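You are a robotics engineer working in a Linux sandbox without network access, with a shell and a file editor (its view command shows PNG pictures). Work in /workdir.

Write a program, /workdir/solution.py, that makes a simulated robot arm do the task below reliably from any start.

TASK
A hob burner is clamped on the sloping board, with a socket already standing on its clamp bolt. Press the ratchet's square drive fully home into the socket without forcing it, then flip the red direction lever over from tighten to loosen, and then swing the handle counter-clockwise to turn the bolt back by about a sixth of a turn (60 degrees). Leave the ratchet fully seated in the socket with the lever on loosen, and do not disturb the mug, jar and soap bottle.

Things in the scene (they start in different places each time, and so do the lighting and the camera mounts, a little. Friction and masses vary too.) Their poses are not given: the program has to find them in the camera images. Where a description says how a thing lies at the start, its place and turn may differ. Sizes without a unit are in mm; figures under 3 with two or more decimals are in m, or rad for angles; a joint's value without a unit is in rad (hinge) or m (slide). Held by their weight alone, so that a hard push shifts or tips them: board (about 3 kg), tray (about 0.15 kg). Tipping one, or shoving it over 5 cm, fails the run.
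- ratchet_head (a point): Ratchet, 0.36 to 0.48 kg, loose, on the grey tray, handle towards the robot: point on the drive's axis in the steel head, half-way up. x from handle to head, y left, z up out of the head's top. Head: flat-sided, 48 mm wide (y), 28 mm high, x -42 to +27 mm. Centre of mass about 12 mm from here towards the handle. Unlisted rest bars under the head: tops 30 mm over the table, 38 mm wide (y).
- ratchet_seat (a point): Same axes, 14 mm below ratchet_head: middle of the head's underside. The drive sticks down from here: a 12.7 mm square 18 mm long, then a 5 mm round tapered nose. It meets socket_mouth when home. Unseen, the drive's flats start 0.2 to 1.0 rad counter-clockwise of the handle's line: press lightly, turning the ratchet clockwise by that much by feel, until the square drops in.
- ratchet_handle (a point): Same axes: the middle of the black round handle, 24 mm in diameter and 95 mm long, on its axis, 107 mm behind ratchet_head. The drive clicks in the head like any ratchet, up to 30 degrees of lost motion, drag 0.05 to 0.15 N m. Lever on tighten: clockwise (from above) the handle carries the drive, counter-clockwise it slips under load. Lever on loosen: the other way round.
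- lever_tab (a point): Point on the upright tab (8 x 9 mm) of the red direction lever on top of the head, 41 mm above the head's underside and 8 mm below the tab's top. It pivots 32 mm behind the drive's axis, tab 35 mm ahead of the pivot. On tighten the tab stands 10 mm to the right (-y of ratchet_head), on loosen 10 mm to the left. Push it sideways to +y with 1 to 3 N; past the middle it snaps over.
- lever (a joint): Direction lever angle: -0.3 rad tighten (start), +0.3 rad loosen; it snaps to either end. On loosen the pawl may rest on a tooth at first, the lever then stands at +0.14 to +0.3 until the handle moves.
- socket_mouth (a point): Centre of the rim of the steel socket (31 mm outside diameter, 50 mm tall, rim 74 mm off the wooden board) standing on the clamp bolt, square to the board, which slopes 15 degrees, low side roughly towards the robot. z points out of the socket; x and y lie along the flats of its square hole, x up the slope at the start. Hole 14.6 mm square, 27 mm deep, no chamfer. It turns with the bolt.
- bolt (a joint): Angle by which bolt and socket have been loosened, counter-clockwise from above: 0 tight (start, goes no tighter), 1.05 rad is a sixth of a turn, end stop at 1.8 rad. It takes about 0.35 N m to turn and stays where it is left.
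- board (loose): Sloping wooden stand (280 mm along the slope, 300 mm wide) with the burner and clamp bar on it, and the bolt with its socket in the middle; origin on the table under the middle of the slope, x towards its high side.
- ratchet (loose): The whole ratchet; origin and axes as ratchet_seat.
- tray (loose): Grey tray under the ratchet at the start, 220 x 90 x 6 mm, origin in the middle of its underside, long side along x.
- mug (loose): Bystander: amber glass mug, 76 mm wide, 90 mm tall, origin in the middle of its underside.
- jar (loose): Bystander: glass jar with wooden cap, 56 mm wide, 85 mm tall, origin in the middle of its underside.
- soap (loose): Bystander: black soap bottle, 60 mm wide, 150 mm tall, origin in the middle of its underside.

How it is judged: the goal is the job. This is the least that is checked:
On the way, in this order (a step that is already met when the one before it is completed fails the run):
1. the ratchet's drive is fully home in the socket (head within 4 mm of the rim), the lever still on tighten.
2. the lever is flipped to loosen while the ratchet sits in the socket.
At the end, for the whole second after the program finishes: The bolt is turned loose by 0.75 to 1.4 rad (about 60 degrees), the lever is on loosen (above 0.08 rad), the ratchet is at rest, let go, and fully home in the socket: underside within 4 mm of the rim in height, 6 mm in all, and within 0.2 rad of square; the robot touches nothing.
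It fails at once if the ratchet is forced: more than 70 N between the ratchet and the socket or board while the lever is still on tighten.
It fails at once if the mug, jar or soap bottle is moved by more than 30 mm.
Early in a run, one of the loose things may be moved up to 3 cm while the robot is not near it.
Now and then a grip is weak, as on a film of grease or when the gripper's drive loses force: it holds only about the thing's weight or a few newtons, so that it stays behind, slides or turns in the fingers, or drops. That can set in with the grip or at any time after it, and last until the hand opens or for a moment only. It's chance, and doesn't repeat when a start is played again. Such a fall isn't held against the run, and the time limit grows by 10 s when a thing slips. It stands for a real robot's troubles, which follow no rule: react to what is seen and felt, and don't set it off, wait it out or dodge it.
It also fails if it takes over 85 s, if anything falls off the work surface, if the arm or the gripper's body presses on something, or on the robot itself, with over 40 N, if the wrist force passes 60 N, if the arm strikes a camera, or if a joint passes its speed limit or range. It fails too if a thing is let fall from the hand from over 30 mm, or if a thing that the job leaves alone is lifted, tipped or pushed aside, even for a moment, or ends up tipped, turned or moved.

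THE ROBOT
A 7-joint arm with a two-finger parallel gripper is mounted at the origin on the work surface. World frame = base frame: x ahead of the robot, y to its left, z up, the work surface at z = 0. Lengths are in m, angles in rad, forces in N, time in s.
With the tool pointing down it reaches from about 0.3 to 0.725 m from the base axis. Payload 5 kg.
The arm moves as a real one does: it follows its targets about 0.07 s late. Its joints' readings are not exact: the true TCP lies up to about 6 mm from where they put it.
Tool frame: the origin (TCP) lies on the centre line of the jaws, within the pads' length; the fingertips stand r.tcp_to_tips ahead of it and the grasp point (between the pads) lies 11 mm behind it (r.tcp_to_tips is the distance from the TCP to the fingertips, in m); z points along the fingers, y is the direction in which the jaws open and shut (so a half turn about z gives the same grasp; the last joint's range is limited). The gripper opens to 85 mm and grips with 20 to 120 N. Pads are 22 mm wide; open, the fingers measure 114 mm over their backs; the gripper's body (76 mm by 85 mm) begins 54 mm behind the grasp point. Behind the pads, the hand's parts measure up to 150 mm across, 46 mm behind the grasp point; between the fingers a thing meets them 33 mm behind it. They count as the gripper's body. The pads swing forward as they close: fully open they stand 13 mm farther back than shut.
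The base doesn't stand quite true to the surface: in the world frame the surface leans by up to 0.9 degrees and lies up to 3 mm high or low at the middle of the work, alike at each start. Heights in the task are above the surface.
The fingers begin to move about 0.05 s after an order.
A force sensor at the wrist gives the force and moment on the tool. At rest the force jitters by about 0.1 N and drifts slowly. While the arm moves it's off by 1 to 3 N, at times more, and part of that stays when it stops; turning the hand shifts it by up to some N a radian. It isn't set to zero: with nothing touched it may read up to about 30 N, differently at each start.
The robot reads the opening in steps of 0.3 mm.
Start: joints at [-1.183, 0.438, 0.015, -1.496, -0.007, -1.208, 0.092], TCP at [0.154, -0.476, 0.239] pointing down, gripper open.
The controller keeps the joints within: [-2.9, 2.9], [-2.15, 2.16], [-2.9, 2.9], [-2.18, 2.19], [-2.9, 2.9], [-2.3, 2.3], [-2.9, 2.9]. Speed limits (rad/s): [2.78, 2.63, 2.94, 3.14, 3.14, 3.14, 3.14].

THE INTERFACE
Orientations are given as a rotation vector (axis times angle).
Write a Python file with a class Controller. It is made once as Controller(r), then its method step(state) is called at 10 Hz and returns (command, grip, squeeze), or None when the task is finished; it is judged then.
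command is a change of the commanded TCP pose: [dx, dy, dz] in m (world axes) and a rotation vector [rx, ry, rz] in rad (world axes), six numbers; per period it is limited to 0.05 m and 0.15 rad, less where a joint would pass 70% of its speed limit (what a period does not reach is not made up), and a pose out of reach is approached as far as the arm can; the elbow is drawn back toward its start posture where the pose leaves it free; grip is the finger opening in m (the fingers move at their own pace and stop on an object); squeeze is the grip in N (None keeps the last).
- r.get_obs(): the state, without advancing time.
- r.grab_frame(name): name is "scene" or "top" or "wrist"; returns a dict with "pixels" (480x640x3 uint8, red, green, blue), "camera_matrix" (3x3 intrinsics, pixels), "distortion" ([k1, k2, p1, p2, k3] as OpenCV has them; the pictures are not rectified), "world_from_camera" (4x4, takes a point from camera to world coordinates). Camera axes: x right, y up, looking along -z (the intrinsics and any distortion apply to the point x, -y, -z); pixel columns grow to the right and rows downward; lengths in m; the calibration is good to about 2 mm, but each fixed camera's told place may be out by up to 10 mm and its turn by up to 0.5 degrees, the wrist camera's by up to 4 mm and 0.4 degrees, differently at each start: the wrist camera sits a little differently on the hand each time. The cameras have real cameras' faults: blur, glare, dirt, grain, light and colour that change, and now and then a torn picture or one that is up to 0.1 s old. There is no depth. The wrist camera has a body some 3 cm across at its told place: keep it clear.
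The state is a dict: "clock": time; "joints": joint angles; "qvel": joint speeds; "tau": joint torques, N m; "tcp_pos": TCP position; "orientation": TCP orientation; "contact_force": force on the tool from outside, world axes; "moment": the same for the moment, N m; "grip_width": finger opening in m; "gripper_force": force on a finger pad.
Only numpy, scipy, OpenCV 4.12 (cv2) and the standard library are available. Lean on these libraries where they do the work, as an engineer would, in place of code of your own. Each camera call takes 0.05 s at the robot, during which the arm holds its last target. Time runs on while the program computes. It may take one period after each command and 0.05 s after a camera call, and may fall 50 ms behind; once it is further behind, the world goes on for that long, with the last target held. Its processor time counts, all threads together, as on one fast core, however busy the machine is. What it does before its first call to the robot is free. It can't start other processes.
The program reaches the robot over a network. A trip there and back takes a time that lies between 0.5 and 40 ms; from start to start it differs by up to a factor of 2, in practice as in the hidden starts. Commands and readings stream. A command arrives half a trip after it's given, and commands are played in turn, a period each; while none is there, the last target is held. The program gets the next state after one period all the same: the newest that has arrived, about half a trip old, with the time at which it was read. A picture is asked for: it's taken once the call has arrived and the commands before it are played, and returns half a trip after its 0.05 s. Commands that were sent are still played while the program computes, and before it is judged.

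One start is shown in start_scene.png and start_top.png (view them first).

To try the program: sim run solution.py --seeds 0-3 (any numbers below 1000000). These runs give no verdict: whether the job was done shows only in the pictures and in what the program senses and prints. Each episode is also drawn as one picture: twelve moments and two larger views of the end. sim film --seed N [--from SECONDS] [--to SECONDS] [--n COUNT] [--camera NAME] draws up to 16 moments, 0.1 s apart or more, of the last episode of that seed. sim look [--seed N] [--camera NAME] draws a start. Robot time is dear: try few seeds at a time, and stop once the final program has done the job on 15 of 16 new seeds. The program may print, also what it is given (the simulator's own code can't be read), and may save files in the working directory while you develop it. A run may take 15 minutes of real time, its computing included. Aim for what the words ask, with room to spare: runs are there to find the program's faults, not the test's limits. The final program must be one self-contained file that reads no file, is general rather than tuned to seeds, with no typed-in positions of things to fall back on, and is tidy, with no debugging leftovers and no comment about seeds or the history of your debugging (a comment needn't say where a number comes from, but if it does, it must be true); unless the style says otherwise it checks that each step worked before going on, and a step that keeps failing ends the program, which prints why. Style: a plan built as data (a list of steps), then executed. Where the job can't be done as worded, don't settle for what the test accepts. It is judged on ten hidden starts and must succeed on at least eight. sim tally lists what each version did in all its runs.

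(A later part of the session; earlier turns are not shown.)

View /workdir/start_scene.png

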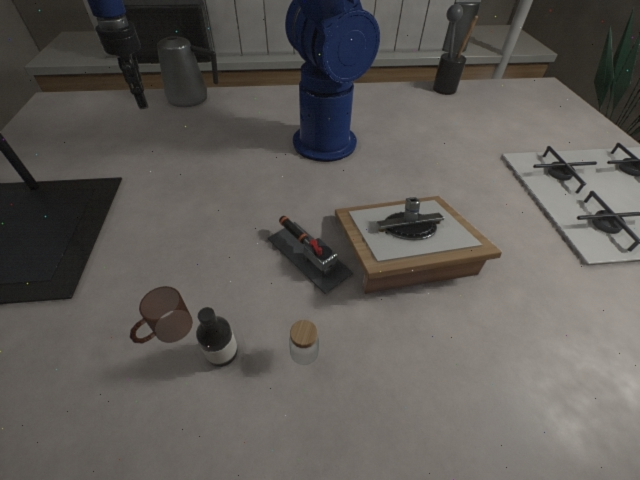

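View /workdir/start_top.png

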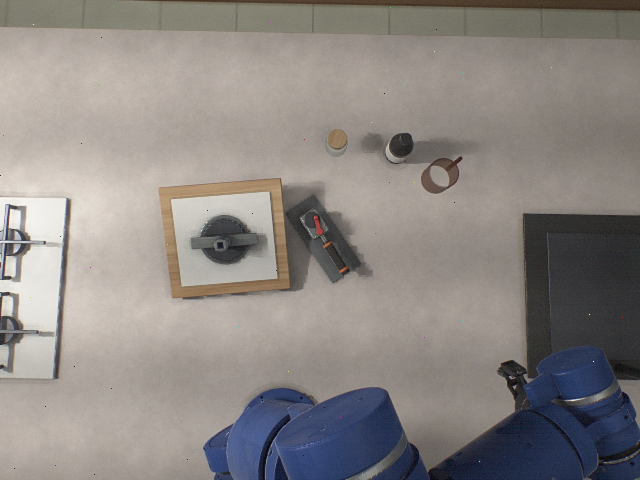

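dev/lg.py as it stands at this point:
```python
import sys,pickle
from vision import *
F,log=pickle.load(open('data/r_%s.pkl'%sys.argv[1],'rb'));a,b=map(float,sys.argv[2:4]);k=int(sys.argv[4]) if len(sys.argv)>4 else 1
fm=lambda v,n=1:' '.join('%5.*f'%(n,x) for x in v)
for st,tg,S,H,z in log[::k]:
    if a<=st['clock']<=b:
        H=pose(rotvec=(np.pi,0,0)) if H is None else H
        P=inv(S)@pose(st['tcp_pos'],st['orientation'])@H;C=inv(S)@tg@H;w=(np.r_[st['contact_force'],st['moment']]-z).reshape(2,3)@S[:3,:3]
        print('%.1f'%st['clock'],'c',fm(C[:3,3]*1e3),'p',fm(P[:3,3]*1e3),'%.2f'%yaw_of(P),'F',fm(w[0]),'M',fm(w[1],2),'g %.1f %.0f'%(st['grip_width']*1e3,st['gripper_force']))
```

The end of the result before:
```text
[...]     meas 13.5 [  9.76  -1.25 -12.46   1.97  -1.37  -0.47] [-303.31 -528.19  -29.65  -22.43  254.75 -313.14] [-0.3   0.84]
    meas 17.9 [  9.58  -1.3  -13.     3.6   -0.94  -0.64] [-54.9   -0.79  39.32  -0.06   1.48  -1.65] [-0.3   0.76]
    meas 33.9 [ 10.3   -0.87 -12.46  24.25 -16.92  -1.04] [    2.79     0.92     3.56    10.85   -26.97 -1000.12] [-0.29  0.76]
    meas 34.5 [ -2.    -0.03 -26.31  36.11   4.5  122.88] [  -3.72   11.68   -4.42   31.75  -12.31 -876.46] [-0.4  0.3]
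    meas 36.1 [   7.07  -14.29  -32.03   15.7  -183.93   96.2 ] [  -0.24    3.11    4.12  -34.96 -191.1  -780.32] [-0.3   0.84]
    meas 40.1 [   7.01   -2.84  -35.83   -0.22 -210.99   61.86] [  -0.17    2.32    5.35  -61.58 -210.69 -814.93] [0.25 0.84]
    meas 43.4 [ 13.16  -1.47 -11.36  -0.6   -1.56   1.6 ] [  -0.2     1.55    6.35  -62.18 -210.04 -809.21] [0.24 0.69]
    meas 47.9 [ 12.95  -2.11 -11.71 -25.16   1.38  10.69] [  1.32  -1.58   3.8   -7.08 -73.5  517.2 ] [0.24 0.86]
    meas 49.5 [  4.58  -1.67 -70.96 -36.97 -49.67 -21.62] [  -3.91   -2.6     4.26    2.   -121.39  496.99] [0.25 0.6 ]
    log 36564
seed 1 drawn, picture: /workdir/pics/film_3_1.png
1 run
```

```bash
cd /workdir; python3 dev/lg.py 36564 19 35; python3 dev/lg.py 36564 35 49 2
```

View /workdir/pics/film_3_1.png

```text
19.1 c   0.0  -0.0  28.0 p  -0.6  -0.3  28.1 -0.00 F  -1.4  -4.6  -6.5 M -0.01  0.36 -0.07 g 46.2 93
19.2 c   0.0  -0.0  28.0 p   0.1  -0.3  28.0 -0.00 F  -2.0  -4.6  -6.2 M -0.03  0.38 -0.07 g 46.2 93
19.3 c   0.0  -0.0  28.0 p   0.0  -0.3  28.0 0.00 F  -1.9  -4.3  -6.4 M -0.02  0.40 -0.07 g 46.2 93
19.4 c  -0.0   0.1  28.0 p   0.0  -0.3  28.1 0.00 F  -1.7  -4.5  -6.1 M -0.02  0.41 -0.07 g 46.2 93
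19.5 c  -0.0   0.1  28.0 p   0.0  -0.3  28.0 0.00 F  -1.8  -4.8  -6.4 M -0.02  0.39 -0.07 g 46.2 93
19.6 c  -0.0   0.1  28.0 p   0.5  -0.2  28.3 0.00 F  -1.8  -4.6  -6.3 M -0.02  0.40 -0.08 g 46.2 93
19.7 c  -0.0   0.1  28.0 p   1.0  -0.4  28.7 0.00 F  -2.3  -4.3  -6.2 M  0.00  0.39 -0.07 g 46.2 93
19.8 c  -0.0   0.1  28.0 p   0.9  -1.2  28.9 -0.00 F  -1.6  -5.1  -6.0 M -0.03  0.41 -0.08 g 46.2 93
19.9 c  -0.0   0.1  27.3 p   0.7  -1.2  29.2 -0.00 F   0.2   0.1  -0.1 M -0.01 -0.00 -0.00 g 46.2 93
20.0 c  -0.0   0.1  26.6 p   0.6  -0.5  29.1 0.00 F  -0.4   0.4   0.3 M  0.00  0.00  0.01 g 46.2 93
20.1 c  -0.0   0.1  25.9 p  -0.0  -0.2  28.0 0.00 F  -0.3   0.6   0.1 M  0.01 -0.01  0.00 g 46.2 93
20.2 c  -0.0   0.1  25.2 p  -0.8  -0.3  26.7 0.00 F   0.1   0.4   0.1 M -0.00 -0.01  0.00 g 46.2 93
20.3 c  -0.0   0.1  24.5 p  -1.3  -0.6  25.9 0.00 F  -0.2   0.4  -0.1 M  0.01 -0.01 -0.00 g 46.2 93
20.4 c  -0.0   0.1  23.8 p  -1.6  -0.8  25.4 -0.00 F   0.5   0.1   0.1 M -0.00 -0.01  0.00 g 46.2 93
20.5 c  -0.0   0.1  23.1 p  -1.9  -0.8  24.9 -0.00 F   0.1   0.3  -0.4 M  0.00 -0.01  0.01 g 46.2 93
20.6 c  -0.0   0.1  22.4 p  -0.9  -0.6  24.2 0.00 F  -0.2  -0.0   0.2 M  0.01 -0.03  0.01 g 46.2 93
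20.7 c  -0.0   0.1  21.8 p  -0.6  -0.5  23.5 -0.00 F   0.2   0.1   0.4 M -0.00 -0.01 -0.00 g 46.2 93
20.8 c  -0.0   0.1  21.1 p  -0.4  -0.4  22.7 -0.00 F   0.1  -0.1   0.2 M -0.00 -0.01  0.00 g 46.2 93
20.9 c  -0.0   0.1  20.4 p  -0.2  -0.4  22.1 -0.00 F  -0.3  -0.2   0.1 M -0.01  0.00  0.00 g 46.2 93
21.0 c  -0.0   0.1  19.7 p  -0.1  -0.3  21.4 -0.00 F   0.0   0.2   0.4 M -0.00 -0.00  0.00 g 46.2 93
21.1 c  -0.0   0.1  19.8 p   0.1  -0.4  21.0 -0.00 F  -1.6   0.5   7.9 M  0.05  0.26 -0.00 g 46.2 93
21.2 c  -0.0   0.1  19.9 p   0.3  -0.4  20.7 -0.00 F  -2.3   0.5  11.3 M  0.08  0.40  0.00 g 46.2 94
21.3 c  -0.0   0.1  20.0 p   0.4  -0.4  20.7 -0.00 F  -1.9   0.4  10.7 M  0.04  0.38  0.00 g 46.2 94
21.4 c  -0.0   0.1  20.1 p   0.4  -0.4  20.8 -0.00 F  -1.4   0.1   9.4 M  0.02  0.24  0.01 g 46.2 94
21.5 c  -0.0   0.1  20.1 p   0.4  -0.4  20.9 -0.00 F  -1.2   0.3   8.7 M -0.02  0.20  0.01 g 46.2 94
21.6 c  -0.0   0.1  20.1 p   0.4  -0.4  20.9 -0.00 F  -0.8  -0.0   8.2 M -0.05  0.15  0.01 g 46.2 94
21.7 c  -0.0   0.1  20.2 p   0.4  -0.4  20.9 -0.00 F  -0.6  -0.1   7.9 M -0.08  0.13  0.00 g 46.2 94
21.8 c  -0.0   0.1  20.2 p   0.4  -0.4  21.0 -0.00 F  -0.8  -0.2   6.9 M -0.11  0.12  0.00 g 46.2 94
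21.9 c  -0.0   0.1  20.1 p   0.4  -0.3  21.0 -0.00 F  -0.6  -0.3   6.2 M -0.15  0.12 -0.00 g 46.2 94
22.0 c  -0.0   0.1  20.2 p   0.3  -0.4  20.9 -0.00 F  -0.7  -0.2   9.6 M -0.12  0.08  0.00 g 46.2 94
22.1 c  -0.0   0.1  20.4 p   0.4  -0.4  20.6 -0.00 F  -1.3  -0.0  12.7 M -0.11  0.21  0.01 g 46.2 94
22.2 c  -0.0   0.1  20.6 p   0.4  -0.4  20.6 -0.00 F  -1.3  -0.1  12.2 M -0.13  0.22 -0.00 g 46.2 94
22.3 c  -0.0   0.1  20.7 p   0.4  -0.4  20.7 -0.00 F  -1.3  -0.4  11.5 M -0.15  0.22 -0.00 g 46.2 94
22.4 c  -0.0   0.1  20.8 p   0.4  -0.3  20.7 -0.00 F  -1.5  -0.8  10.9 M -0.16  0.22  0.00 g 46.2 94
22.5 c  -0.0   0.1  20.9 p   0.4  -0.3  20.8 -0.00 F  -1.1  -0.5  10.2 M -0.18  0.24 -0.00 g 46.2 94
22.6 c  -0.0   0.1  21.0 p   0.4  -0.3  20.8 -0.00 F  -1.4  -0.7   9.8 M -0.20  0.25  0.00 g 46.2 94
22.7 c  -0.0   0.1  21.1 p   0.4  -0.3  20.8 -0.00 F  -1.2  -0.9   9.4 M -0.23  0.23 -0.01 g 46.2 94
22.8 c  -0.0   0.1  21.1 p   0.4  -0.3  20.9 -0.00 F  -1.3  -0.9   9.0 M -0.27  0.23 -0.00 g 46.2 94
22.9 c   0.5   0.1  21.1 p   0.4  -0.2  20.9 -0.00 F  -0.9  -0.8   8.1 M -0.28  0.16 -0.01 g 46.2 94
23.0 c   1.0   0.1  21.1 p   0.6  -0.1  21.0 -0.00 F  -0.7  -0.4   6.5 M -0.13  0.18 -0.00 g 46.2 94
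23.1 c   1.5   0.1  20.4 p   1.6   0.1  21.5 -0.00 F   0.1   0.6  -0.1 M -0.00  0.03  0.00 g 46.2 93
23.2 c   2.0   0.1  19.9 p   2.9   0.2  22.1 -0.00 F  -2.3   0.0   1.9 M -0.03  0.60  0.01 g 46.2 93
23.3 c   2.5   0.1  19.8 p   2.7   0.1  21.5 -0.00 F  -3.4   0.8   4.3 M  0.01  0.68  0.01 g 46.2 93
23.4 c   1.8   0.1  20.1 p   2.8   0.1  20.9 -0.00 F  -6.5   1.2  17.8 M  0.20  1.22  0.02 g 46.2 95
23.5 c   1.3   0.1  20.3 p   3.3   0.1  20.9 -0.00 F  -4.6  -0.0  12.4 M -0.05  0.84  0.01 g 46.2 94
23.6 c   0.7   0.1  20.5 p   3.3   0.1  20.9 -0.00 F  -4.8   0.3  12.3 M -0.05  0.87  0.01 g 46.2 94
23.7 c   0.1   0.1  20.6 p   3.3   0.1  20.9 -0.00 F  -4.7   0.2  12.3 M -0.06  0.87  0.01 g 46.2 94
23.8 c  -0.4   0.1  20.8 p   3.3   0.1  20.9 -0.00 F  -4.4   0.1  12.2 M -0.07  0.87  0.01 g 46.2 94
23.9 c  -0.9   0.1  21.0 p   3.0   0.1  20.8 -0.00 F  -0.8   0.9  13.0 M  0.06  0.04  0.01 g 46.2 94
24.0 c  -1.4   0.1  21.2 p   2.0  -0.1  20.5 -0.00 F   3.2   1.5  13.9 M  0.14 -0.78  0.01 g 46.2 94
24.1 c  -1.9   0.1  21.5 p   1.1  -0.3  20.2 -0.00 F   2.3   0.6  17.6 M  0.03 -0.69  0.01 g 46.2 95
24.2 c  -2.4   0.1  22.0 p   0.3  -0.6  19.8 -0.00 F   3.3   0.4  23.4 M -0.04 -0.89  0.01 g 46.2 95
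24.3 c  -2.9   0.1  22.5 p  -0.5  -0.8  19.8 -0.00 F   4.0   0.6  25.1 M  0.03 -0.97  0.01 g 46.2 96
24.4 c  -2.3   0.1  22.9 p  -0.8  -0.8  20.2 -0.00 F   4.2  -0.3  18.5 M -0.17 -1.04  0.00 g 46.2 95
24.5 c  -1.7   0.1  23.1 p  -1.1  -0.7  20.6 -0.00 F   5.4  -0.4  13.1 M -0.20 -1.17 -0.00 g 46.2 94
24.6 c  -1.1   0.1  23.3 p  -1.1  -0.7  20.6 -0.00 F   5.0  -0.3  13.8 M -0.18 -1.12 -0.00 g 46.2 94
24.7 c  -0.6   0.1  23.5 p  -1.1  -0.7  20.6 0.00 F   4.9  -0.4  14.1 M -0.18 -1.11 -0.01 g 46.2 94
24.8 c   0.0   0.1  23.7 p  -1.1  -0.7  20.6 0.00 F   4.9  -0.1  13.8 M -0.19 -1.12  0.00 g 46.2 94
24.9 c   0.0   0.6  23.7 p  -0.7  -0.7  20.8 0.00 F   0.6  -1.0   9.1 M -0.27 -0.15 -0.01 g 46.2 94
25.0 c   0.0   1.1  23.6 p  -0.1  -0.6  21.1 0.00 F   0.7   0.4   3.2 M -0.01 -0.05  0.01 g 46.2 93
25.1 c   0.0   1.6  23.5 p  -0.6  -0.7  21.1 0.00 F   2.6   0.7   3.6 M  0.07 -0.46  0.01 g 46.2 93
25.2 c   0.0   2.1  23.4 p  -0.7  -0.7  21.1 0.00 F   2.6   0.7   3.0 M  0.07 -0.55  0.01 g 46.2 93
25.3 c   0.0   2.6  22.9 p  -0.9  -0.3  21.2 0.00 F   3.0  -0.4   1.7 M -0.12 -0.55  0.01 g 46.2 93
25.4 c   0.0   2.1  22.2 p  -0.9   0.7  22.0 0.00 F   0.2   0.5   0.1 M -0.01 -0.06  0.01 g 46.2 93
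25.5 c   0.0   1.6  21.5 p  -0.7   1.6  22.6 0.00 F   0.1   0.2  -0.1 M  0.03 -0.00  0.02 g 46.2 93
25.6 c   0.0   1.1  20.8 p  -0.7   1.6  22.6 0.00 F   0.1   0.4  -0.2 M -0.01 -0.00  0.01 g 46.2 93
25.7 c   0.0   0.6  20.1 p  -0.7   1.6  22.6 0.00 F   0.1   0.2   0.0 M  0.01 -0.00  0.00 g 46.2 93
25.8 c   0.0   0.1  19.4 p  -0.7   1.6  22.6 0.00 F   0.3   0.3   0.1 M -0.00 -0.01  0.01 g 46.2 93
25.9 c   0.0  -0.4  18.7 p  -0.7   1.6  22.6 0.00 F   0.2   0.2  -0.1 M -0.00 -0.01  0.01 g 46.2 93
26.0 c   0.0  -0.9  17.9 p   0.8   1.9  22.6 0.00 F   0.1   0.8  -0.2 M  0.03 -0.02  0.00 g 46.2 93
26.1 c   0.0  -1.4  17.2 p   1.8   0.8  22.6 0.00 F   0.9   0.3  -0.2 M  0.00  0.00  0.00 g 46.2 93
26.2 c   0.0  -1.9  16.5 p   2.5  -0.7  22.3 0.00 F   0.2   0.2  -0.0 M -0.01 -0.00  0.01 g 46.2 93
26.3 c   0.0  -2.4  16.8 p   2.5  -1.7  20.8 -0.00 F  -1.7   5.1  16.8 M  1.05  0.23  0.06 g 46.2 94
26.4 c   0.0  -1.7  17.6 p   2.4  -1.8  19.9 -0.00 F  -3.2   7.5  33.8 M  1.46  0.24  0.09 g 46.2 97
26.5 c   0.0  -1.0  18.4 p   2.4  -1.9  19.9 0.00 F  -2.7   7.6  33.0 M  1.52  0.24  0.09 g 46.2 97
26.6 c   0.0  -0.3  19.2 p   2.4  -1.9  19.9 0.00 F  -2.8   7.6  32.9 M  1.52  0.24  0.09 g 46.2 97
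26.7 c   0.0   0.4  20.0 p   2.4  -1.9  19.9 0.00 F  -2.8   7.7  33.1 M  1.51  0.24  0.09 g 46.2 97
26.8 c   0.0   1.1  20.7 p   2.4  -1.8  19.9 0.00 F  -2.9   7.8  32.8 M  1.52  0.24  0.09 g 46.2 97
26.9 c   0.0   1.2  21.5 p   2.4  -1.8  19.9 0.00 F  -3.0   7.5  32.8 M  1.51  0.24  0.09 g 46.2 97
27.0 c   0.0   1.3  22.3 p   2.3  -1.7  19.9 -0.01 F  -1.3   4.2  33.4 M  0.71 -0.09  0.06 g 46.2 97
27.1 c   0.0   1.3  22.8 p   2.5  -0.6  20.1 -0.03 F  -1.7  -3.8  22.3 M -0.94  0.05 -0.03 g 46.2 96
27.2 c   0.0   1.3  22.8 p   2.4   0.5  20.6 -0.05 F   0.3  -0.1  10.1 M -0.08 -0.27  0.00 g 46.2 94
27.3 c   0.0   1.3  22.2 p   1.6   0.7  21.3 -0.08 F  -0.2   0.2   0.5 M  0.00 -0.03  0.01 g 46.2 93
27.4 c   0.0   1.3  21.5 p   1.0   0.6  22.5 -0.11 F   0.2   0.5   0.5 M -0.01  0.03  0.01 g 46.2 93
27.5 c   0.0   1.3  20.9 p   1.5   0.6  23.4 -0.13 F   0.2   0.2   0.2 M -0.01 -0.02  0.01 g 46.2 93
27.6 c   0.0   1.3  20.2 p   1.1   1.0  22.5 -0.16 F   0.2   0.6   0.2 M  0.00 -0.00  0.01 g 46.2 93
27.7 c   0.0   1.3  20.1 p   0.4   1.3  21.1 -0.18 F   0.3  -0.4   5.8 M -0.03 -0.04  0.00 g 46.2 93
27.8 c   0.0   1.3  20.2 p   0.6   1.2  20.8 -0.20 F  -1.2   0.7   9.7 M  0.11  0.15  0.03 g 46.2 94
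27.9 c   0.0   1.3  20.2 p   0.6   1.1  20.9 -0.23 F   0.0   0.2   7.1 M  0.09 -0.01  0.02 g 46.2 94
28.0 c   0.0   1.3  20.2 p   0.5   1.0  21.0 -0.26 F   0.4  -0.2   5.9 M  0.04 -0.10  0.01 g 46.2 94
28.1 c   0.0   1.3  20.2 p   0.4   0.9  20.9 -0.28 F   0.6   0.1   6.9 M  0.03 -0.08  0.02 g 46.2 94
28.2 c   0.0   1.3  20.2 p   0.3   0.9  20.9 -0.31 F  -0.1   0.2   7.9 M  0.03 -0.06  0.02 g 46.2 94
28.3 c   0.0   1.3  20.3 p   0.3   0.9  20.8 -0.33 F   0.2  -0.7   8.0 M  0.00 -0.06  0.03 g 46.2 94
28.4 c   0.0   1.3  20.3 p   0.2   0.9  20.8 -0.36 F  -0.1  -0.9   7.5 M -0.02 -0.02  0.01 g 46.2 94
28.5 c   0.0   1.3  20.3 p   0.1   0.9  20.8 -0.38 F   0.2  -0.5   7.7 M -0.04  0.01  0.02 g 46.2 94
28.6 c   0.0   1.3  20.3 p   0.1   0.9  20.8 -0.41 F   0.0  -0.8   7.5 M -0.02  0.01  0.01 g 46.2 93
28.7 c   0.0   1.3  20.3 p   0.1   0.9  20.8 -0.43 F  -0.2  -0.0   7.0 M -0.03  0.04  0.02 g 46.2 93
28.8 c   0.0   1.3  20.3 p   0.1   0.9  20.8 -0.46 F   0.6  -0.2   7.2 M -0.02  0.03  0.02 g 46.2 93
28.9 c   0.0   1.3  20.3 p   0.1   0.9  20.8 -0.48 F   0.1  -0.9   7.4 M -0.02  0.03  0.03 g 46.2 93
29.0 c   0.0   1.3  20.3 p   0.1   0.9  20.8 -0.51 F  -0.2  -0.2   6.4 M -0.01  0.03  0.02 g 46.2 93
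29.1 c   0.0   1.3  20.3 p   0.1   0.9  20.8 -0.53 F  -0.2  -0.9   5.6 M -0.03  0.03  0.02 g 46.2 93
29.2 c   0.0   1.3  20.2 p   0.1   0.9  20.7 -0.56 F  -0.5   0.2   6.0 M -0.02  0.03  0.03 g 46.2 93
29.3 c   0.0   1.3  20.2 p   0.1   0.9  20.7 -0.58 F  -0.5  -0.4   5.0 M -0.01  0.03  0.03 g 46.2 93
29.4 c   0.0   1.3  20.1 p   0.1   0.9  20.7 -0.61 F   0.0  -0.2   2.9 M -0.13  0.00 -0.00 g 46.2 93
29.5 c   0.0   1.3  19.4 p   0.1   0.7  20.5 -0.63 F   0.8  -1.5   0.3 M -0.27 -0.24  0.01 g 46.2 93
29.6 c   0.0   1.3  18.7 p   0.3   0.8  20.2 -0.66 F   1.0  -1.9  -0.1 M -0.26 -0.10  0.01 g 46.2 93
29.7 c   0.0   1.3  17.9 p   0.2   0.8  19.7 -0.68 F   0.6  -1.6  -0.4 M -0.29 -0.07  0.01 g 46.2 93
29.8 c   0.0   1.3  17.3 p   0.1   0.9  18.9 -0.71 F  -0.1  -1.2   0.2 M -0.25 -0.08  0.01 g 46.2 93
29.9 c   0.0   1.3  16.6 p  -0.0   0.9  18.1 -0.73 F   0.7  -1.1   0.1 M -0.20 -0.09  0.02 g 46.2 93
30.0 c   0.0   1.3  15.8 p  -0.1   1.0  17.5 -0.76 F   0.5  -0.9  -0.3 M -0.13 -0.05  0.03 g 46.2 93
30.1 c   0.0   1.3  15.1 p  -0.2   1.1  16.8 -0.78 F   0.3  -0.5   0.1 M -0.03 -0.03  0.03 g 46.2 93
30.2 c   0.0   1.3  14.4 p  -0.3   1.1  16.1 -0.81 F  -0.5   0.3  -0.1 M  0.01 -0.02  0.04 g 46.2 93
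30.3 c   0.0   1.3  13.8 p  -0.3   1.0  15.5 -0.83 F   1.2  -0.5   0.3 M  0.01 -0.23  0.05 g 46.2 93
30.4 c   0.0   1.3  13.1 p  -0.3   0.8  14.9 -0.86 F   2.1  -0.1   0.5 M  0.00 -0.40  0.06 g 46.2 93
30.5 c   0.0   1.3  12.4 p  -0.3   0.8  14.3 -0.88 F   3.3  -0.5   0.4 M -0.00 -0.65  0.08 g 46.2 93
30.6 c   0.1   1.3  11.9 p  -0.3   0.7  13.7 -0.91 F   4.6  -0.8   1.2 M -0.05 -0.87  0.08 g 46.2 93
30.7 c   0.2   1.3  11.3 p  -0.2   0.6  13.1 -0.93 F   5.2  -0.6   1.2 M -0.09 -1.08  0.10 g 46.2 93
30.8 c   0.2   1.3  11.1 p  -0.2   0.6  12.5 -0.96 F   4.5  -1.3   2.0 M -0.18 -1.18  0.10 g 46.2 93
30.9 c   0.3   1.3  10.4 p  -0.1   0.5  11.9 -0.98 F   5.4  -1.6   1.7 M -0.28 -1.20  0.11 g 46.2 93
31.0 c   0.4   1.3   9.6 p  -0.0   0.4  11.6 -1.00 F   5.5  -1.9   1.3 M -0.20 -1.19  0.10 g 46.2 93
31.1 c   0.6   1.3   8.9 p  -0.1   0.4  11.5 -1.00 F   6.6  -1.1   1.2 M -0.15 -1.42  0.13 g 46.2 93
31.2 c   0.6   1.3   8.0 p   0.2   0.4  11.5 -1.01 F   2.8  -0.4   0.4 M  0.00 -0.60  0.09 g 46.2 93
31.3 c   0.5   1.2   7.3 p   0.6   0.6  11.3 -1.00 F  -4.1  -5.2   1.8 M -0.99  0.89  0.04 g 46.2 93
31.4 c   0.5   1.1   7.1 p   1.5   1.6  10.6 -1.00 F  -3.7  -4.5   2.2 M -0.85  0.73  0.04 g 46.2 93
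31.5 c   0.5   1.1   6.3 p   1.7   1.8   9.7 -1.00 F  -2.5  -2.0   1.5 M -0.43  0.51  0.05 g 46.2 93
31.6 c   0.5   1.1   5.5 p   1.6   1.7   8.6 -1.00 F  -1.0  -1.0   0.8 M -0.09  0.18  0.07 g 46.2 93
31.7 c   0.5   1.1   4.7 p   1.5   1.7   7.4 -1.00 F   0.3  -1.2   1.0 M -0.11 -0.14  0.07 g 46.2 93
31.8 c   0.5   1.1   3.9 p   1.5   1.6   6.5 -1.00 F   1.1   0.5   1.4 M  0.19 -0.24  0.09 g 46.2 93
31.9 c   0.5   1.1   3.2 p   1.5   1.6   5.8 -1.00 F   1.1   1.6   1.5 M  0.46 -0.32  0.10 g 46.2 93
32.0 c   0.5   1.1   2.4 p   1.4   1.5   4.7 -1.00 F   2.8   2.7   1.3 M  0.64 -0.65  0.12 g 46.2 93
32.1 c   0.6   1.1   1.7 p   1.4   1.5   3.5 -1.00 F   4.3   3.4   1.4 M  0.81 -0.98  0.13 g 46.2 93
32.2 c   0.6   1.2   2.0 p   1.4   1.5   3.1 -1.00 F  -1.0   5.5  22.0 M  1.20 -0.18  0.13 g 46.2 96
32.3 c   0.5   1.3   2.8 p   1.6   1.5   2.9 -1.00 F  -3.8   5.2  33.8 M  1.14  0.26  0.10 g 46.2 97
32.4 c   0.5   1.4   3.7 p   1.8   1.4   2.8 -1.00 F  -3.2   5.6  39.8 M  1.22  0.09  0.10 g 46.2 98
32.5 c   0.5   1.5   4.7 p   1.9   1.3   2.7 -1.00 F  -3.0   5.6  47.7 M  1.22 -0.05  0.10 g 46.2 99
32.6 c   0.5   1.6   5.7 p   2.1   1.3   2.6 -1.00 F  -2.9   5.4  54.5 M  1.20 -0.12  0.08 g 46.2 100
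32.7 c   0.5   1.7   6.7 p   2.2   1.2   2.6 -1.00 F  -1.6   3.8  44.7 M  0.89 -0.30  0.09 g 46.2 99
32.8 c   0.7   1.7   7.2 p   2.1   1.2   2.8 -1.00 F   7.1   2.9  25.9 M  0.73 -1.93  0.11 g 46.2 96
32.9 c   0.9   1.7   7.5 p   1.9   1.3   2.9 -1.00 F   8.7   2.3  17.6 M  0.58 -2.15  0.14 g 46.2 95
33.0 c   1.0   1.7   7.7 p   2.0   1.3   2.9 -1.00 F   6.1   1.8  17.4 M  0.50 -1.60  0.14 g 46.2 95
33.1 c   1.0   1.7   8.1 p   2.1   1.3   2.8 -1.00 F   1.9   1.6  20.0 M  0.44 -0.81  0.13 g 46.2 95
33.2 c   1.0   1.7   8.3 p   2.1   1.3   2.9 -1.00 F   2.3   1.1  17.1 M  0.38 -0.80  0.12 g 46.2 95
33.3 c   1.1   1.7   8.4 p   2.0   1.3   2.9 -1.00 F   4.8   0.9  11.1 M  0.34 -1.25  0.12 g 46.2 94
33.4 c   1.2   1.7   8.4 p   2.0   1.3   2.9 -1.00 F   5.5   0.9   9.2 M  0.31 -1.40  0.12 g 46.2 94
33.5 c   1.2   1.7   8.4 p   2.0   1.3   2.9 -1.00 F   3.9   0.7  10.9 M  0.31 -1.09  0.12 g 46.2 94
33.6 c   1.2   1.7   8.5 p   2.1   1.3   2.9 -1.00 F   2.3   0.9  12.4 M  0.28 -0.78  0.11 g 46.2 94
33.7 c   1.2   1.7   8.6 p   2.1   1.3   2.9 -1.00 F   2.9   0.5  11.0 M  0.27 -0.87  0.11 g 46.2 94
33.8 c   1.3   1.7   8.6 p   2.1   1.3   2.9 -1.00 F   4.1   0.5   8.8 M  0.26 -1.08  0.11 g 46.2 94
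33.9 c   2.0   1.3   9.1 p   2.8   0.9   3.5 -1.00 F   4.4   0.1   5.8 M  0.19 -1.20  0.11 g 46.2 94
34.0 c   2.0   1.3   9.1 p   2.0   0.9   4.8 -1.00 F   0.8  -1.0   4.3 M  0.00 -0.22  0.05 g 49.6 0
34.1 c   2.0   1.3   9.1 p   1.2   0.6   5.8 -1.00 F   0.9  -0.7   3.9 M  0.00 -0.23  0.04 g 61.8 0
34.2 c   2.0   1.3   9.1 p   1.7   0.7   7.3 -1.00 F   0.8  -0.7   4.6 M  0.02 -0.22  0.04 g 62.0 0
34.4 c   2.0   1.3   9.1 p   2.2   0.9   8.6 -1.00 F   1.1  -1.1   4.0 M  0.01 -0.23  0.04 g 62.0 0
34.5 c   2.0   1.3   9.1 p   2.3   1.0   9.3 -1.00 F   1.1  -0.4   4.1 M  0.01 -0.22  0.04 g 62.0 0
34.5 c  -2.8  10.3  22.6 p  -2.5  10.1  21.9 -1.00 F   1.1  -0.5   4.2 M  0.01 -0.23  0.04 g 62.0 0
34.7 c  -2.9  10.1  25.3 p  -2.8  10.1  22.0 -1.00 F   1.1  -0.7   4.0 M  0.02 -0.23  0.04 g 62.0 0
34.8 c  -3.1   9.8  29.1 p  -4.3   9.6  22.8 -0.99 F   0.9  -0.7   3.8 M  0.01 -0.24  0.04 g 62.0 0
34.9 c  -3.3   9.5  32.8 p  -6.3   9.2  25.4 -0.96 F   0.8  -1.1   4.2 M  0.01 -0.19  0.04 g 62.0 0
35.1 c  -3.4   9.2  36.6 p  -5.3   8.3  34.6 -0.90 F   1.2  -1.6   4.7 M  0.00 -0.20  0.04 g 62.0 0
35.3 c  -0.2  11.9  36.7 p  -3.5   7.7  38.5 -0.88 F   1.3  -0.7   3.6 M -0.00 -0.20  0.03 g 62.0 0
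35.5 c   4.9  16.1  36.9 p   1.8   9.3  40.4 -0.88 F   2.6  -1.6   5.0 M -0.00 -0.25  0.04 g 62.0 0
35.7 c   5.8  16.9  36.9 p   7.1  14.7  38.6 -0.88 F   1.5  -0.5   4.8 M  0.00 -0.21  0.03 g 62.0 0
35.9 c   5.8  16.9  36.9 p   5.7  16.9  36.6 -0.88 F   1.0  -0.3   4.3 M -0.00 -0.20  0.04 g 62.0 0
36.1 c   5.9  16.9  36.9 p   5.5  17.0  36.6 -0.88 F  -0.2   0.1   0.2 M  0.00  0.00  0.00 g 62.0 0
36.4 c   6.4  17.4  37.0 p   5.4  17.1  36.7 -0.88 F   0.2  -0.4   0.4 M -0.00  0.01 -0.00 g 62.0 0
36.6 c   7.4  18.2  37.0 p   6.9  17.4  37.8 -0.88 F  -0.2  -0.1  -0.1 M  0.00 -0.00 -0.01 g 62.0 0
36.8 c   8.8  19.4  37.1 p   8.4  17.7  39.2 -0.88 F  -0.2  -0.2  -0.5 M -0.01  0.07 -0.01 g 62.0 0
37.0 c  10.5  20.8  37.1 p   9.3  17.8  38.3 -0.88 F  -0.9  -0.6   1.0 M -0.13  0.17 -0.01 g 62.0 0
37.2 c  12.5  22.4  37.2 p  10.9  20.1  37.7 -0.88 F  -0.4  -0.8   0.4 M -0.24  0.08  0.01 g 62.0 1
37.4 c  14.5  24.1  37.3 p  12.9  22.2  37.8 -0.88 F   0.4  -0.2  -0.1 M -0.15  0.02 -0.00 g 62.0 0
37.6 c  16.4  25.7  37.4 p  14.9  24.0  37.8 -0.88 F   0.3  -0.5   0.2 M -0.13  0.01  0.01 g 62.0 0
37.8 c  18.2  27.2  37.5 p  16.8  25.7  37.9 -0.88 F   0.2   0.2  -0.0 M  0.00  0.00 -0.01 g 62.0 0
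38.0 c  19.6  28.3  37.5 p  18.5  27.1  38.0 -0.88 F  -0.1   0.3  -0.3 M -0.00  0.01  0.00 g 62.0 0
38.2 c  20.6  29.2  37.6 p  19.8  28.1  38.0 -0.88 F  -0.2  -0.2  -0.6 M -0.07  0.08  0.00 g 62.0 0
38.4 c  21.1  29.6  37.6 p  20.6  28.7  38.0 -0.88 F  -0.7  -0.9  -0.2 M -0.18  0.17  0.01 g 62.0 1
38.6 c  21.2  29.7  37.6 p  21.2  29.2  38.1 -0.88 F  -1.1  -1.0  -0.8 M -0.17  0.18  0.00 g 62.0 1
38.8 c  21.2  29.7  37.6 p  21.3  29.3  38.1 -0.88 F  -0.7  -1.1  -0.6 M -0.19  0.16  0.01 g 62.0 1
39.0 c  18.3  27.3  37.9 p  21.3  29.4  38.1 -0.88 F  -0.7  -1.0  -0.5 M -0.20  0.16  0.01 g 62.0 1
39.2 c  11.0  21.2  38.8 p  16.8  28.9  35.5 -0.87 F   0.7   0.5   0.4 M -0.01 -0.01  0.00 g 62.0 0
39.4 c   2.7  14.3  39.8 p   7.5  28.7  35.5 -0.87 F  -0.3   1.5  -0.4 M  0.03  0.00  0.00 g 62.0 0
39.6 c  -2.8   9.7  40.5 p   1.0  15.5  39.4 -0.87 F   0.0  -0.5  -0.7 M -0.02  0.00 -0.00 g 62.0 0
39.8 c  -3.5   9.1  40.5 p  -3.0   9.2  41.3 -0.88 F  -0.2   0.1   0.2 M -0.01  0.01 -0.00 g 62.0 0
40.0 c  -3.5   9.1  40.5 p  -3.4   8.9  41.2 -0.88 F  -0.1   0.2  -0.2 M  0.00  0.01 -0.00 g 62.0 0
40.2 c  -3.5   9.1  40.5 p  -3.4   8.5  41.3 -0.88 F   0.3   0.2  -0.0 M  0.00  0.00 -0.00 g 62.0 0
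40.5 c  -3.5   9.1  40.5 p  -3.4   8.4  41.3 -0.88 F  -0.3   0.3  -0.1 M  0.00 -0.00 -0.01 g 62.0 0
40.6 c  -4.7   9.5  34.5 p  -2.2   8.0  41.2 -0.88 F  -0.3  -0.8  -0.2 M -0.02 -0.03  0.01 g 62.0 0
40.9 c  -7.1  10.2  22.3 p  -1.7   5.3  35.0 -0.87 F  -0.6  -0.4   0.1 M  0.01  0.03 -0.01 g 62.0 0
41.0 c  -8.3  10.5  16.2 p  -4.2   7.5  28.2 -0.84 F   0.9   1.5   0.3 M  0.10  0.09 -0.02 g 62.0 0
41.2 c  -8.3  10.5  16.2 p  -8.0   9.7  19.9 -0.82 F   0.0   0.3  -0.1 M  0.13  0.11 -0.04 g 62.0 0
41.5 c  -8.4  11.0  15.7 p  -8.0   7.7  18.7 -0.82 F  -0.1  -0.3   1.2 M  0.11  0.09 -0.04 g 62.0 0
41.6 c  -8.3  11.9  15.1 p  -8.8   8.6  16.9 -0.82 F  -0.5   0.5  -0.4 M  0.12  0.08 -0.03 g 62.0 0
41.9 c  -7.9  12.6  15.6 p  -9.6   8.8  14.5 -0.82 F  -0.1   0.1   0.3 M  0.12  0.09 -0.03 g 62.0 0
42.0 c  -8.1  12.9  15.9 p  -7.0  10.3  15.7 -0.82 F   0.4  -0.1   0.2 M  0.12  0.08 -0.04 g 62.0 0
42.2 c  -8.7  12.2  16.0 p  -6.9  13.2  15.9 -0.82 F   0.1   0.0   0.3 M  0.13  0.09 -0.03 g 62.0 0
42.5 c  -9.1  11.2  16.1 p  -6.9  13.7  16.0 -0.82 F  -0.1   0.0   0.4 M  0.12  0.09 -0.03 g 62.0 0
42.6 c  -9.4  10.8  16.1 p  -7.4  13.5  15.7 -0.82 F  -0.0  -0.0   0.2 M  0.12  0.08 -0.04 g 62.0 0
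42.9 c  -9.4  10.8  16.1 p  -9.8  13.4  14.5 -0.82 F   6.3   8.5  15.6 M  1.65 -1.72  0.57 g 47.4 34
43.0 c  -9.4  10.8  16.1 p  -9.8  13.4  14.6 -0.82 F   6.5   7.4  10.1 M  1.48 -1.56  0.51 g 47.4 33
43.2 c  -9.4  10.8  16.1 p  -9.8  13.5  14.8 -0.82 F   4.3   6.6  17.2 M  1.06 -1.30  0.40 g 46.2 90
43.5 c   0.7  -0.6   8.9 p  -2.8  -0.4   6.3 -0.79 F  25.8  14.3  36.2 M  1.82 -6.51  1.27 g 46.2 93
43.7 c   0.4  -0.4   7.3 p   4.2   4.9   7.3 -0.77 F   8.6  13.7  -0.2 M  2.92 -1.44  0.23 g 46.2 95
43.9 c   0.5  -0.4   5.5 p  -2.6  -2.5   5.6 -0.71 F  -0.4   3.9  -3.5 M  0.92  0.10  0.03 g 46.2 95
44.1 c   0.4  -0.5   3.7 p  -2.1  -1.9   5.6 -0.64 F  -4.8  -6.1  -2.1 M -1.28  1.05 -0.31 g 46.2 95
44.3 c   0.2  -0.5   3.7 p  -1.1  -1.4   4.9 -0.58 F  -6.0  -1.5   8.5 M -0.46  1.25 -0.35 g 46.2 96
44.5 c   0.1  -0.5   3.6 p  -1.1  -1.4   4.9 -0.52 F  -3.2  -2.2   3.2 M -0.54  0.84 -0.45 g 46.2 96
44.7 c   0.0  -0.5   3.5 p  -1.0  -1.4   4.9 -0.46 F  -4.9  -2.3   4.6 M -0.63  1.00 -0.49 g 46.2 96
44.9 c  -0.0  -0.5   3.5 p  -0.9  -1.5   4.8 -0.40 F  -3.6  -2.5   4.3 M -0.64  0.88 -0.47 g 46.2 96
45.1 c  -0.1  -0.5   3.4 p  -0.8  -1.5   4.8 -0.34 F  -3.6  -2.0   5.6 M -0.70  0.84 -0.48 g 46.2 96
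45.3 c  -0.1  -0.5   3.4 p  -0.8  -1.5   4.8 -0.28 F  -2.7  -2.8   4.5 M -0.75  0.75 -0.48 g 46.2 96
45.5 c  -0.1  -0.5   3.3 p  -0.7  -1.5   4.7 -0.22 F  -3.2  -2.9   5.3 M -0.79  0.69 -0.47 g 46.2 96
45.7 c  -0.1  -0.6   3.3 p  -0.6  -1.5   4.7 -0.16 F  -2.6  -3.3   4.7 M -0.82  0.62 -0.48 g 46.2 96
45.9 c  -0.1  -0.6   3.2 p  -0.5  -1.5   4.7 -0.10 F  -2.2  -2.8   5.3 M -0.84  0.58 -0.47 g 46.2 96
46.1 c  -0.1  -0.6   3.1 p  -0.4  -1.5   4.7 -0.04 F  -1.2  -2.8   4.7 M -0.87  0.52 -0.48 g 46.2 96
46.3 c  -0.1  -0.6   3.1 p  -0.3  -1.5   4.6 0.02 F  -2.2  -2.5   5.1 M -0.87  0.48 -0.47 g 46.2 96
46.5 c  -0.1  -0.6   3.1 p  -0.3  -1.4   4.6 0.08 F  -2.4  -2.1   6.7 M -0.86  0.55 -0.47 g 46.2 96
46.7 c  -0.2  -0.6   3.1 p  -0.1  -1.4   4.6 0.14 F  -4.3  -2.9   6.2 M -0.83  0.96 -0.44 g 46.2 96
46.9 c  -0.4  -0.6   3.3 p   0.1  -1.4   4.6 0.20 F  -6.9  -2.3   8.9 M -0.76  1.47 -0.41 g 46.2 96
47.1 c  -0.7  -0.6   3.3 p   0.2  -1.3   4.6 0.26 F  -6.4  -1.2   5.2 M -0.68  1.45 -0.38 g 46.2 96
47.3 c  -1.0  -0.6   3.2 p   0.6  -1.2   4.5 0.32 F  -6.7  -0.7   4.6 M -0.60  1.50 -0.37 g 46.2 96
47.5 c  -1.2  -0.6   3.0 p   1.1  -1.1   4.4 0.38 F  -5.5  -0.3   3.5 M -0.47  1.46 -0.34 g 46.2 96
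47.7 c  -1.3  -0.6   3.0 p   1.4  -0.9   4.3 0.44 F  -2.5  -0.7   5.6 M -0.59  0.64 -0.39 g 46.2 96
47.9 c  -1.2  -1.3   2.6 p   1.3  -1.6   3.8 0.51 F   2.8  -0.1   9.9 M -0.40 -0.61 -0.46 g 46.2 96
48.2 c  -1.2  -1.3   2.6 p  -1.2   0.1   3.3 0.54 F  -0.1   0.8  -0.9 M -0.02  0.08 -0.01 g 61.8 0
48.4 c  -1.2  -1.3   2.6 p   1.1  -0.5   6.0 0.53 F  -1.8   2.9   0.2 M  0.23  0.31  0.01 g 62.0 1
48.6 c -13.4  -6.0  16.2 p -11.5  -6.3  17.9 0.52 F  -0.4   1.2  -0.3 M  0.05  0.13 -0.01 g 62.0 0
48.8 c -13.4  -6.0  29.4 p -13.7  -6.1  16.9 0.52 F   0.7   1.1  -0.8 M  0.05 -0.01 -0.03 g 62.0 0
49.0 c -13.3  -6.0  49.6 p -17.2  -6.6  25.3 0.52 F  -0.6   1.5  -1.4 M -0.02  0.06 -0.02 g 62.0 0
```

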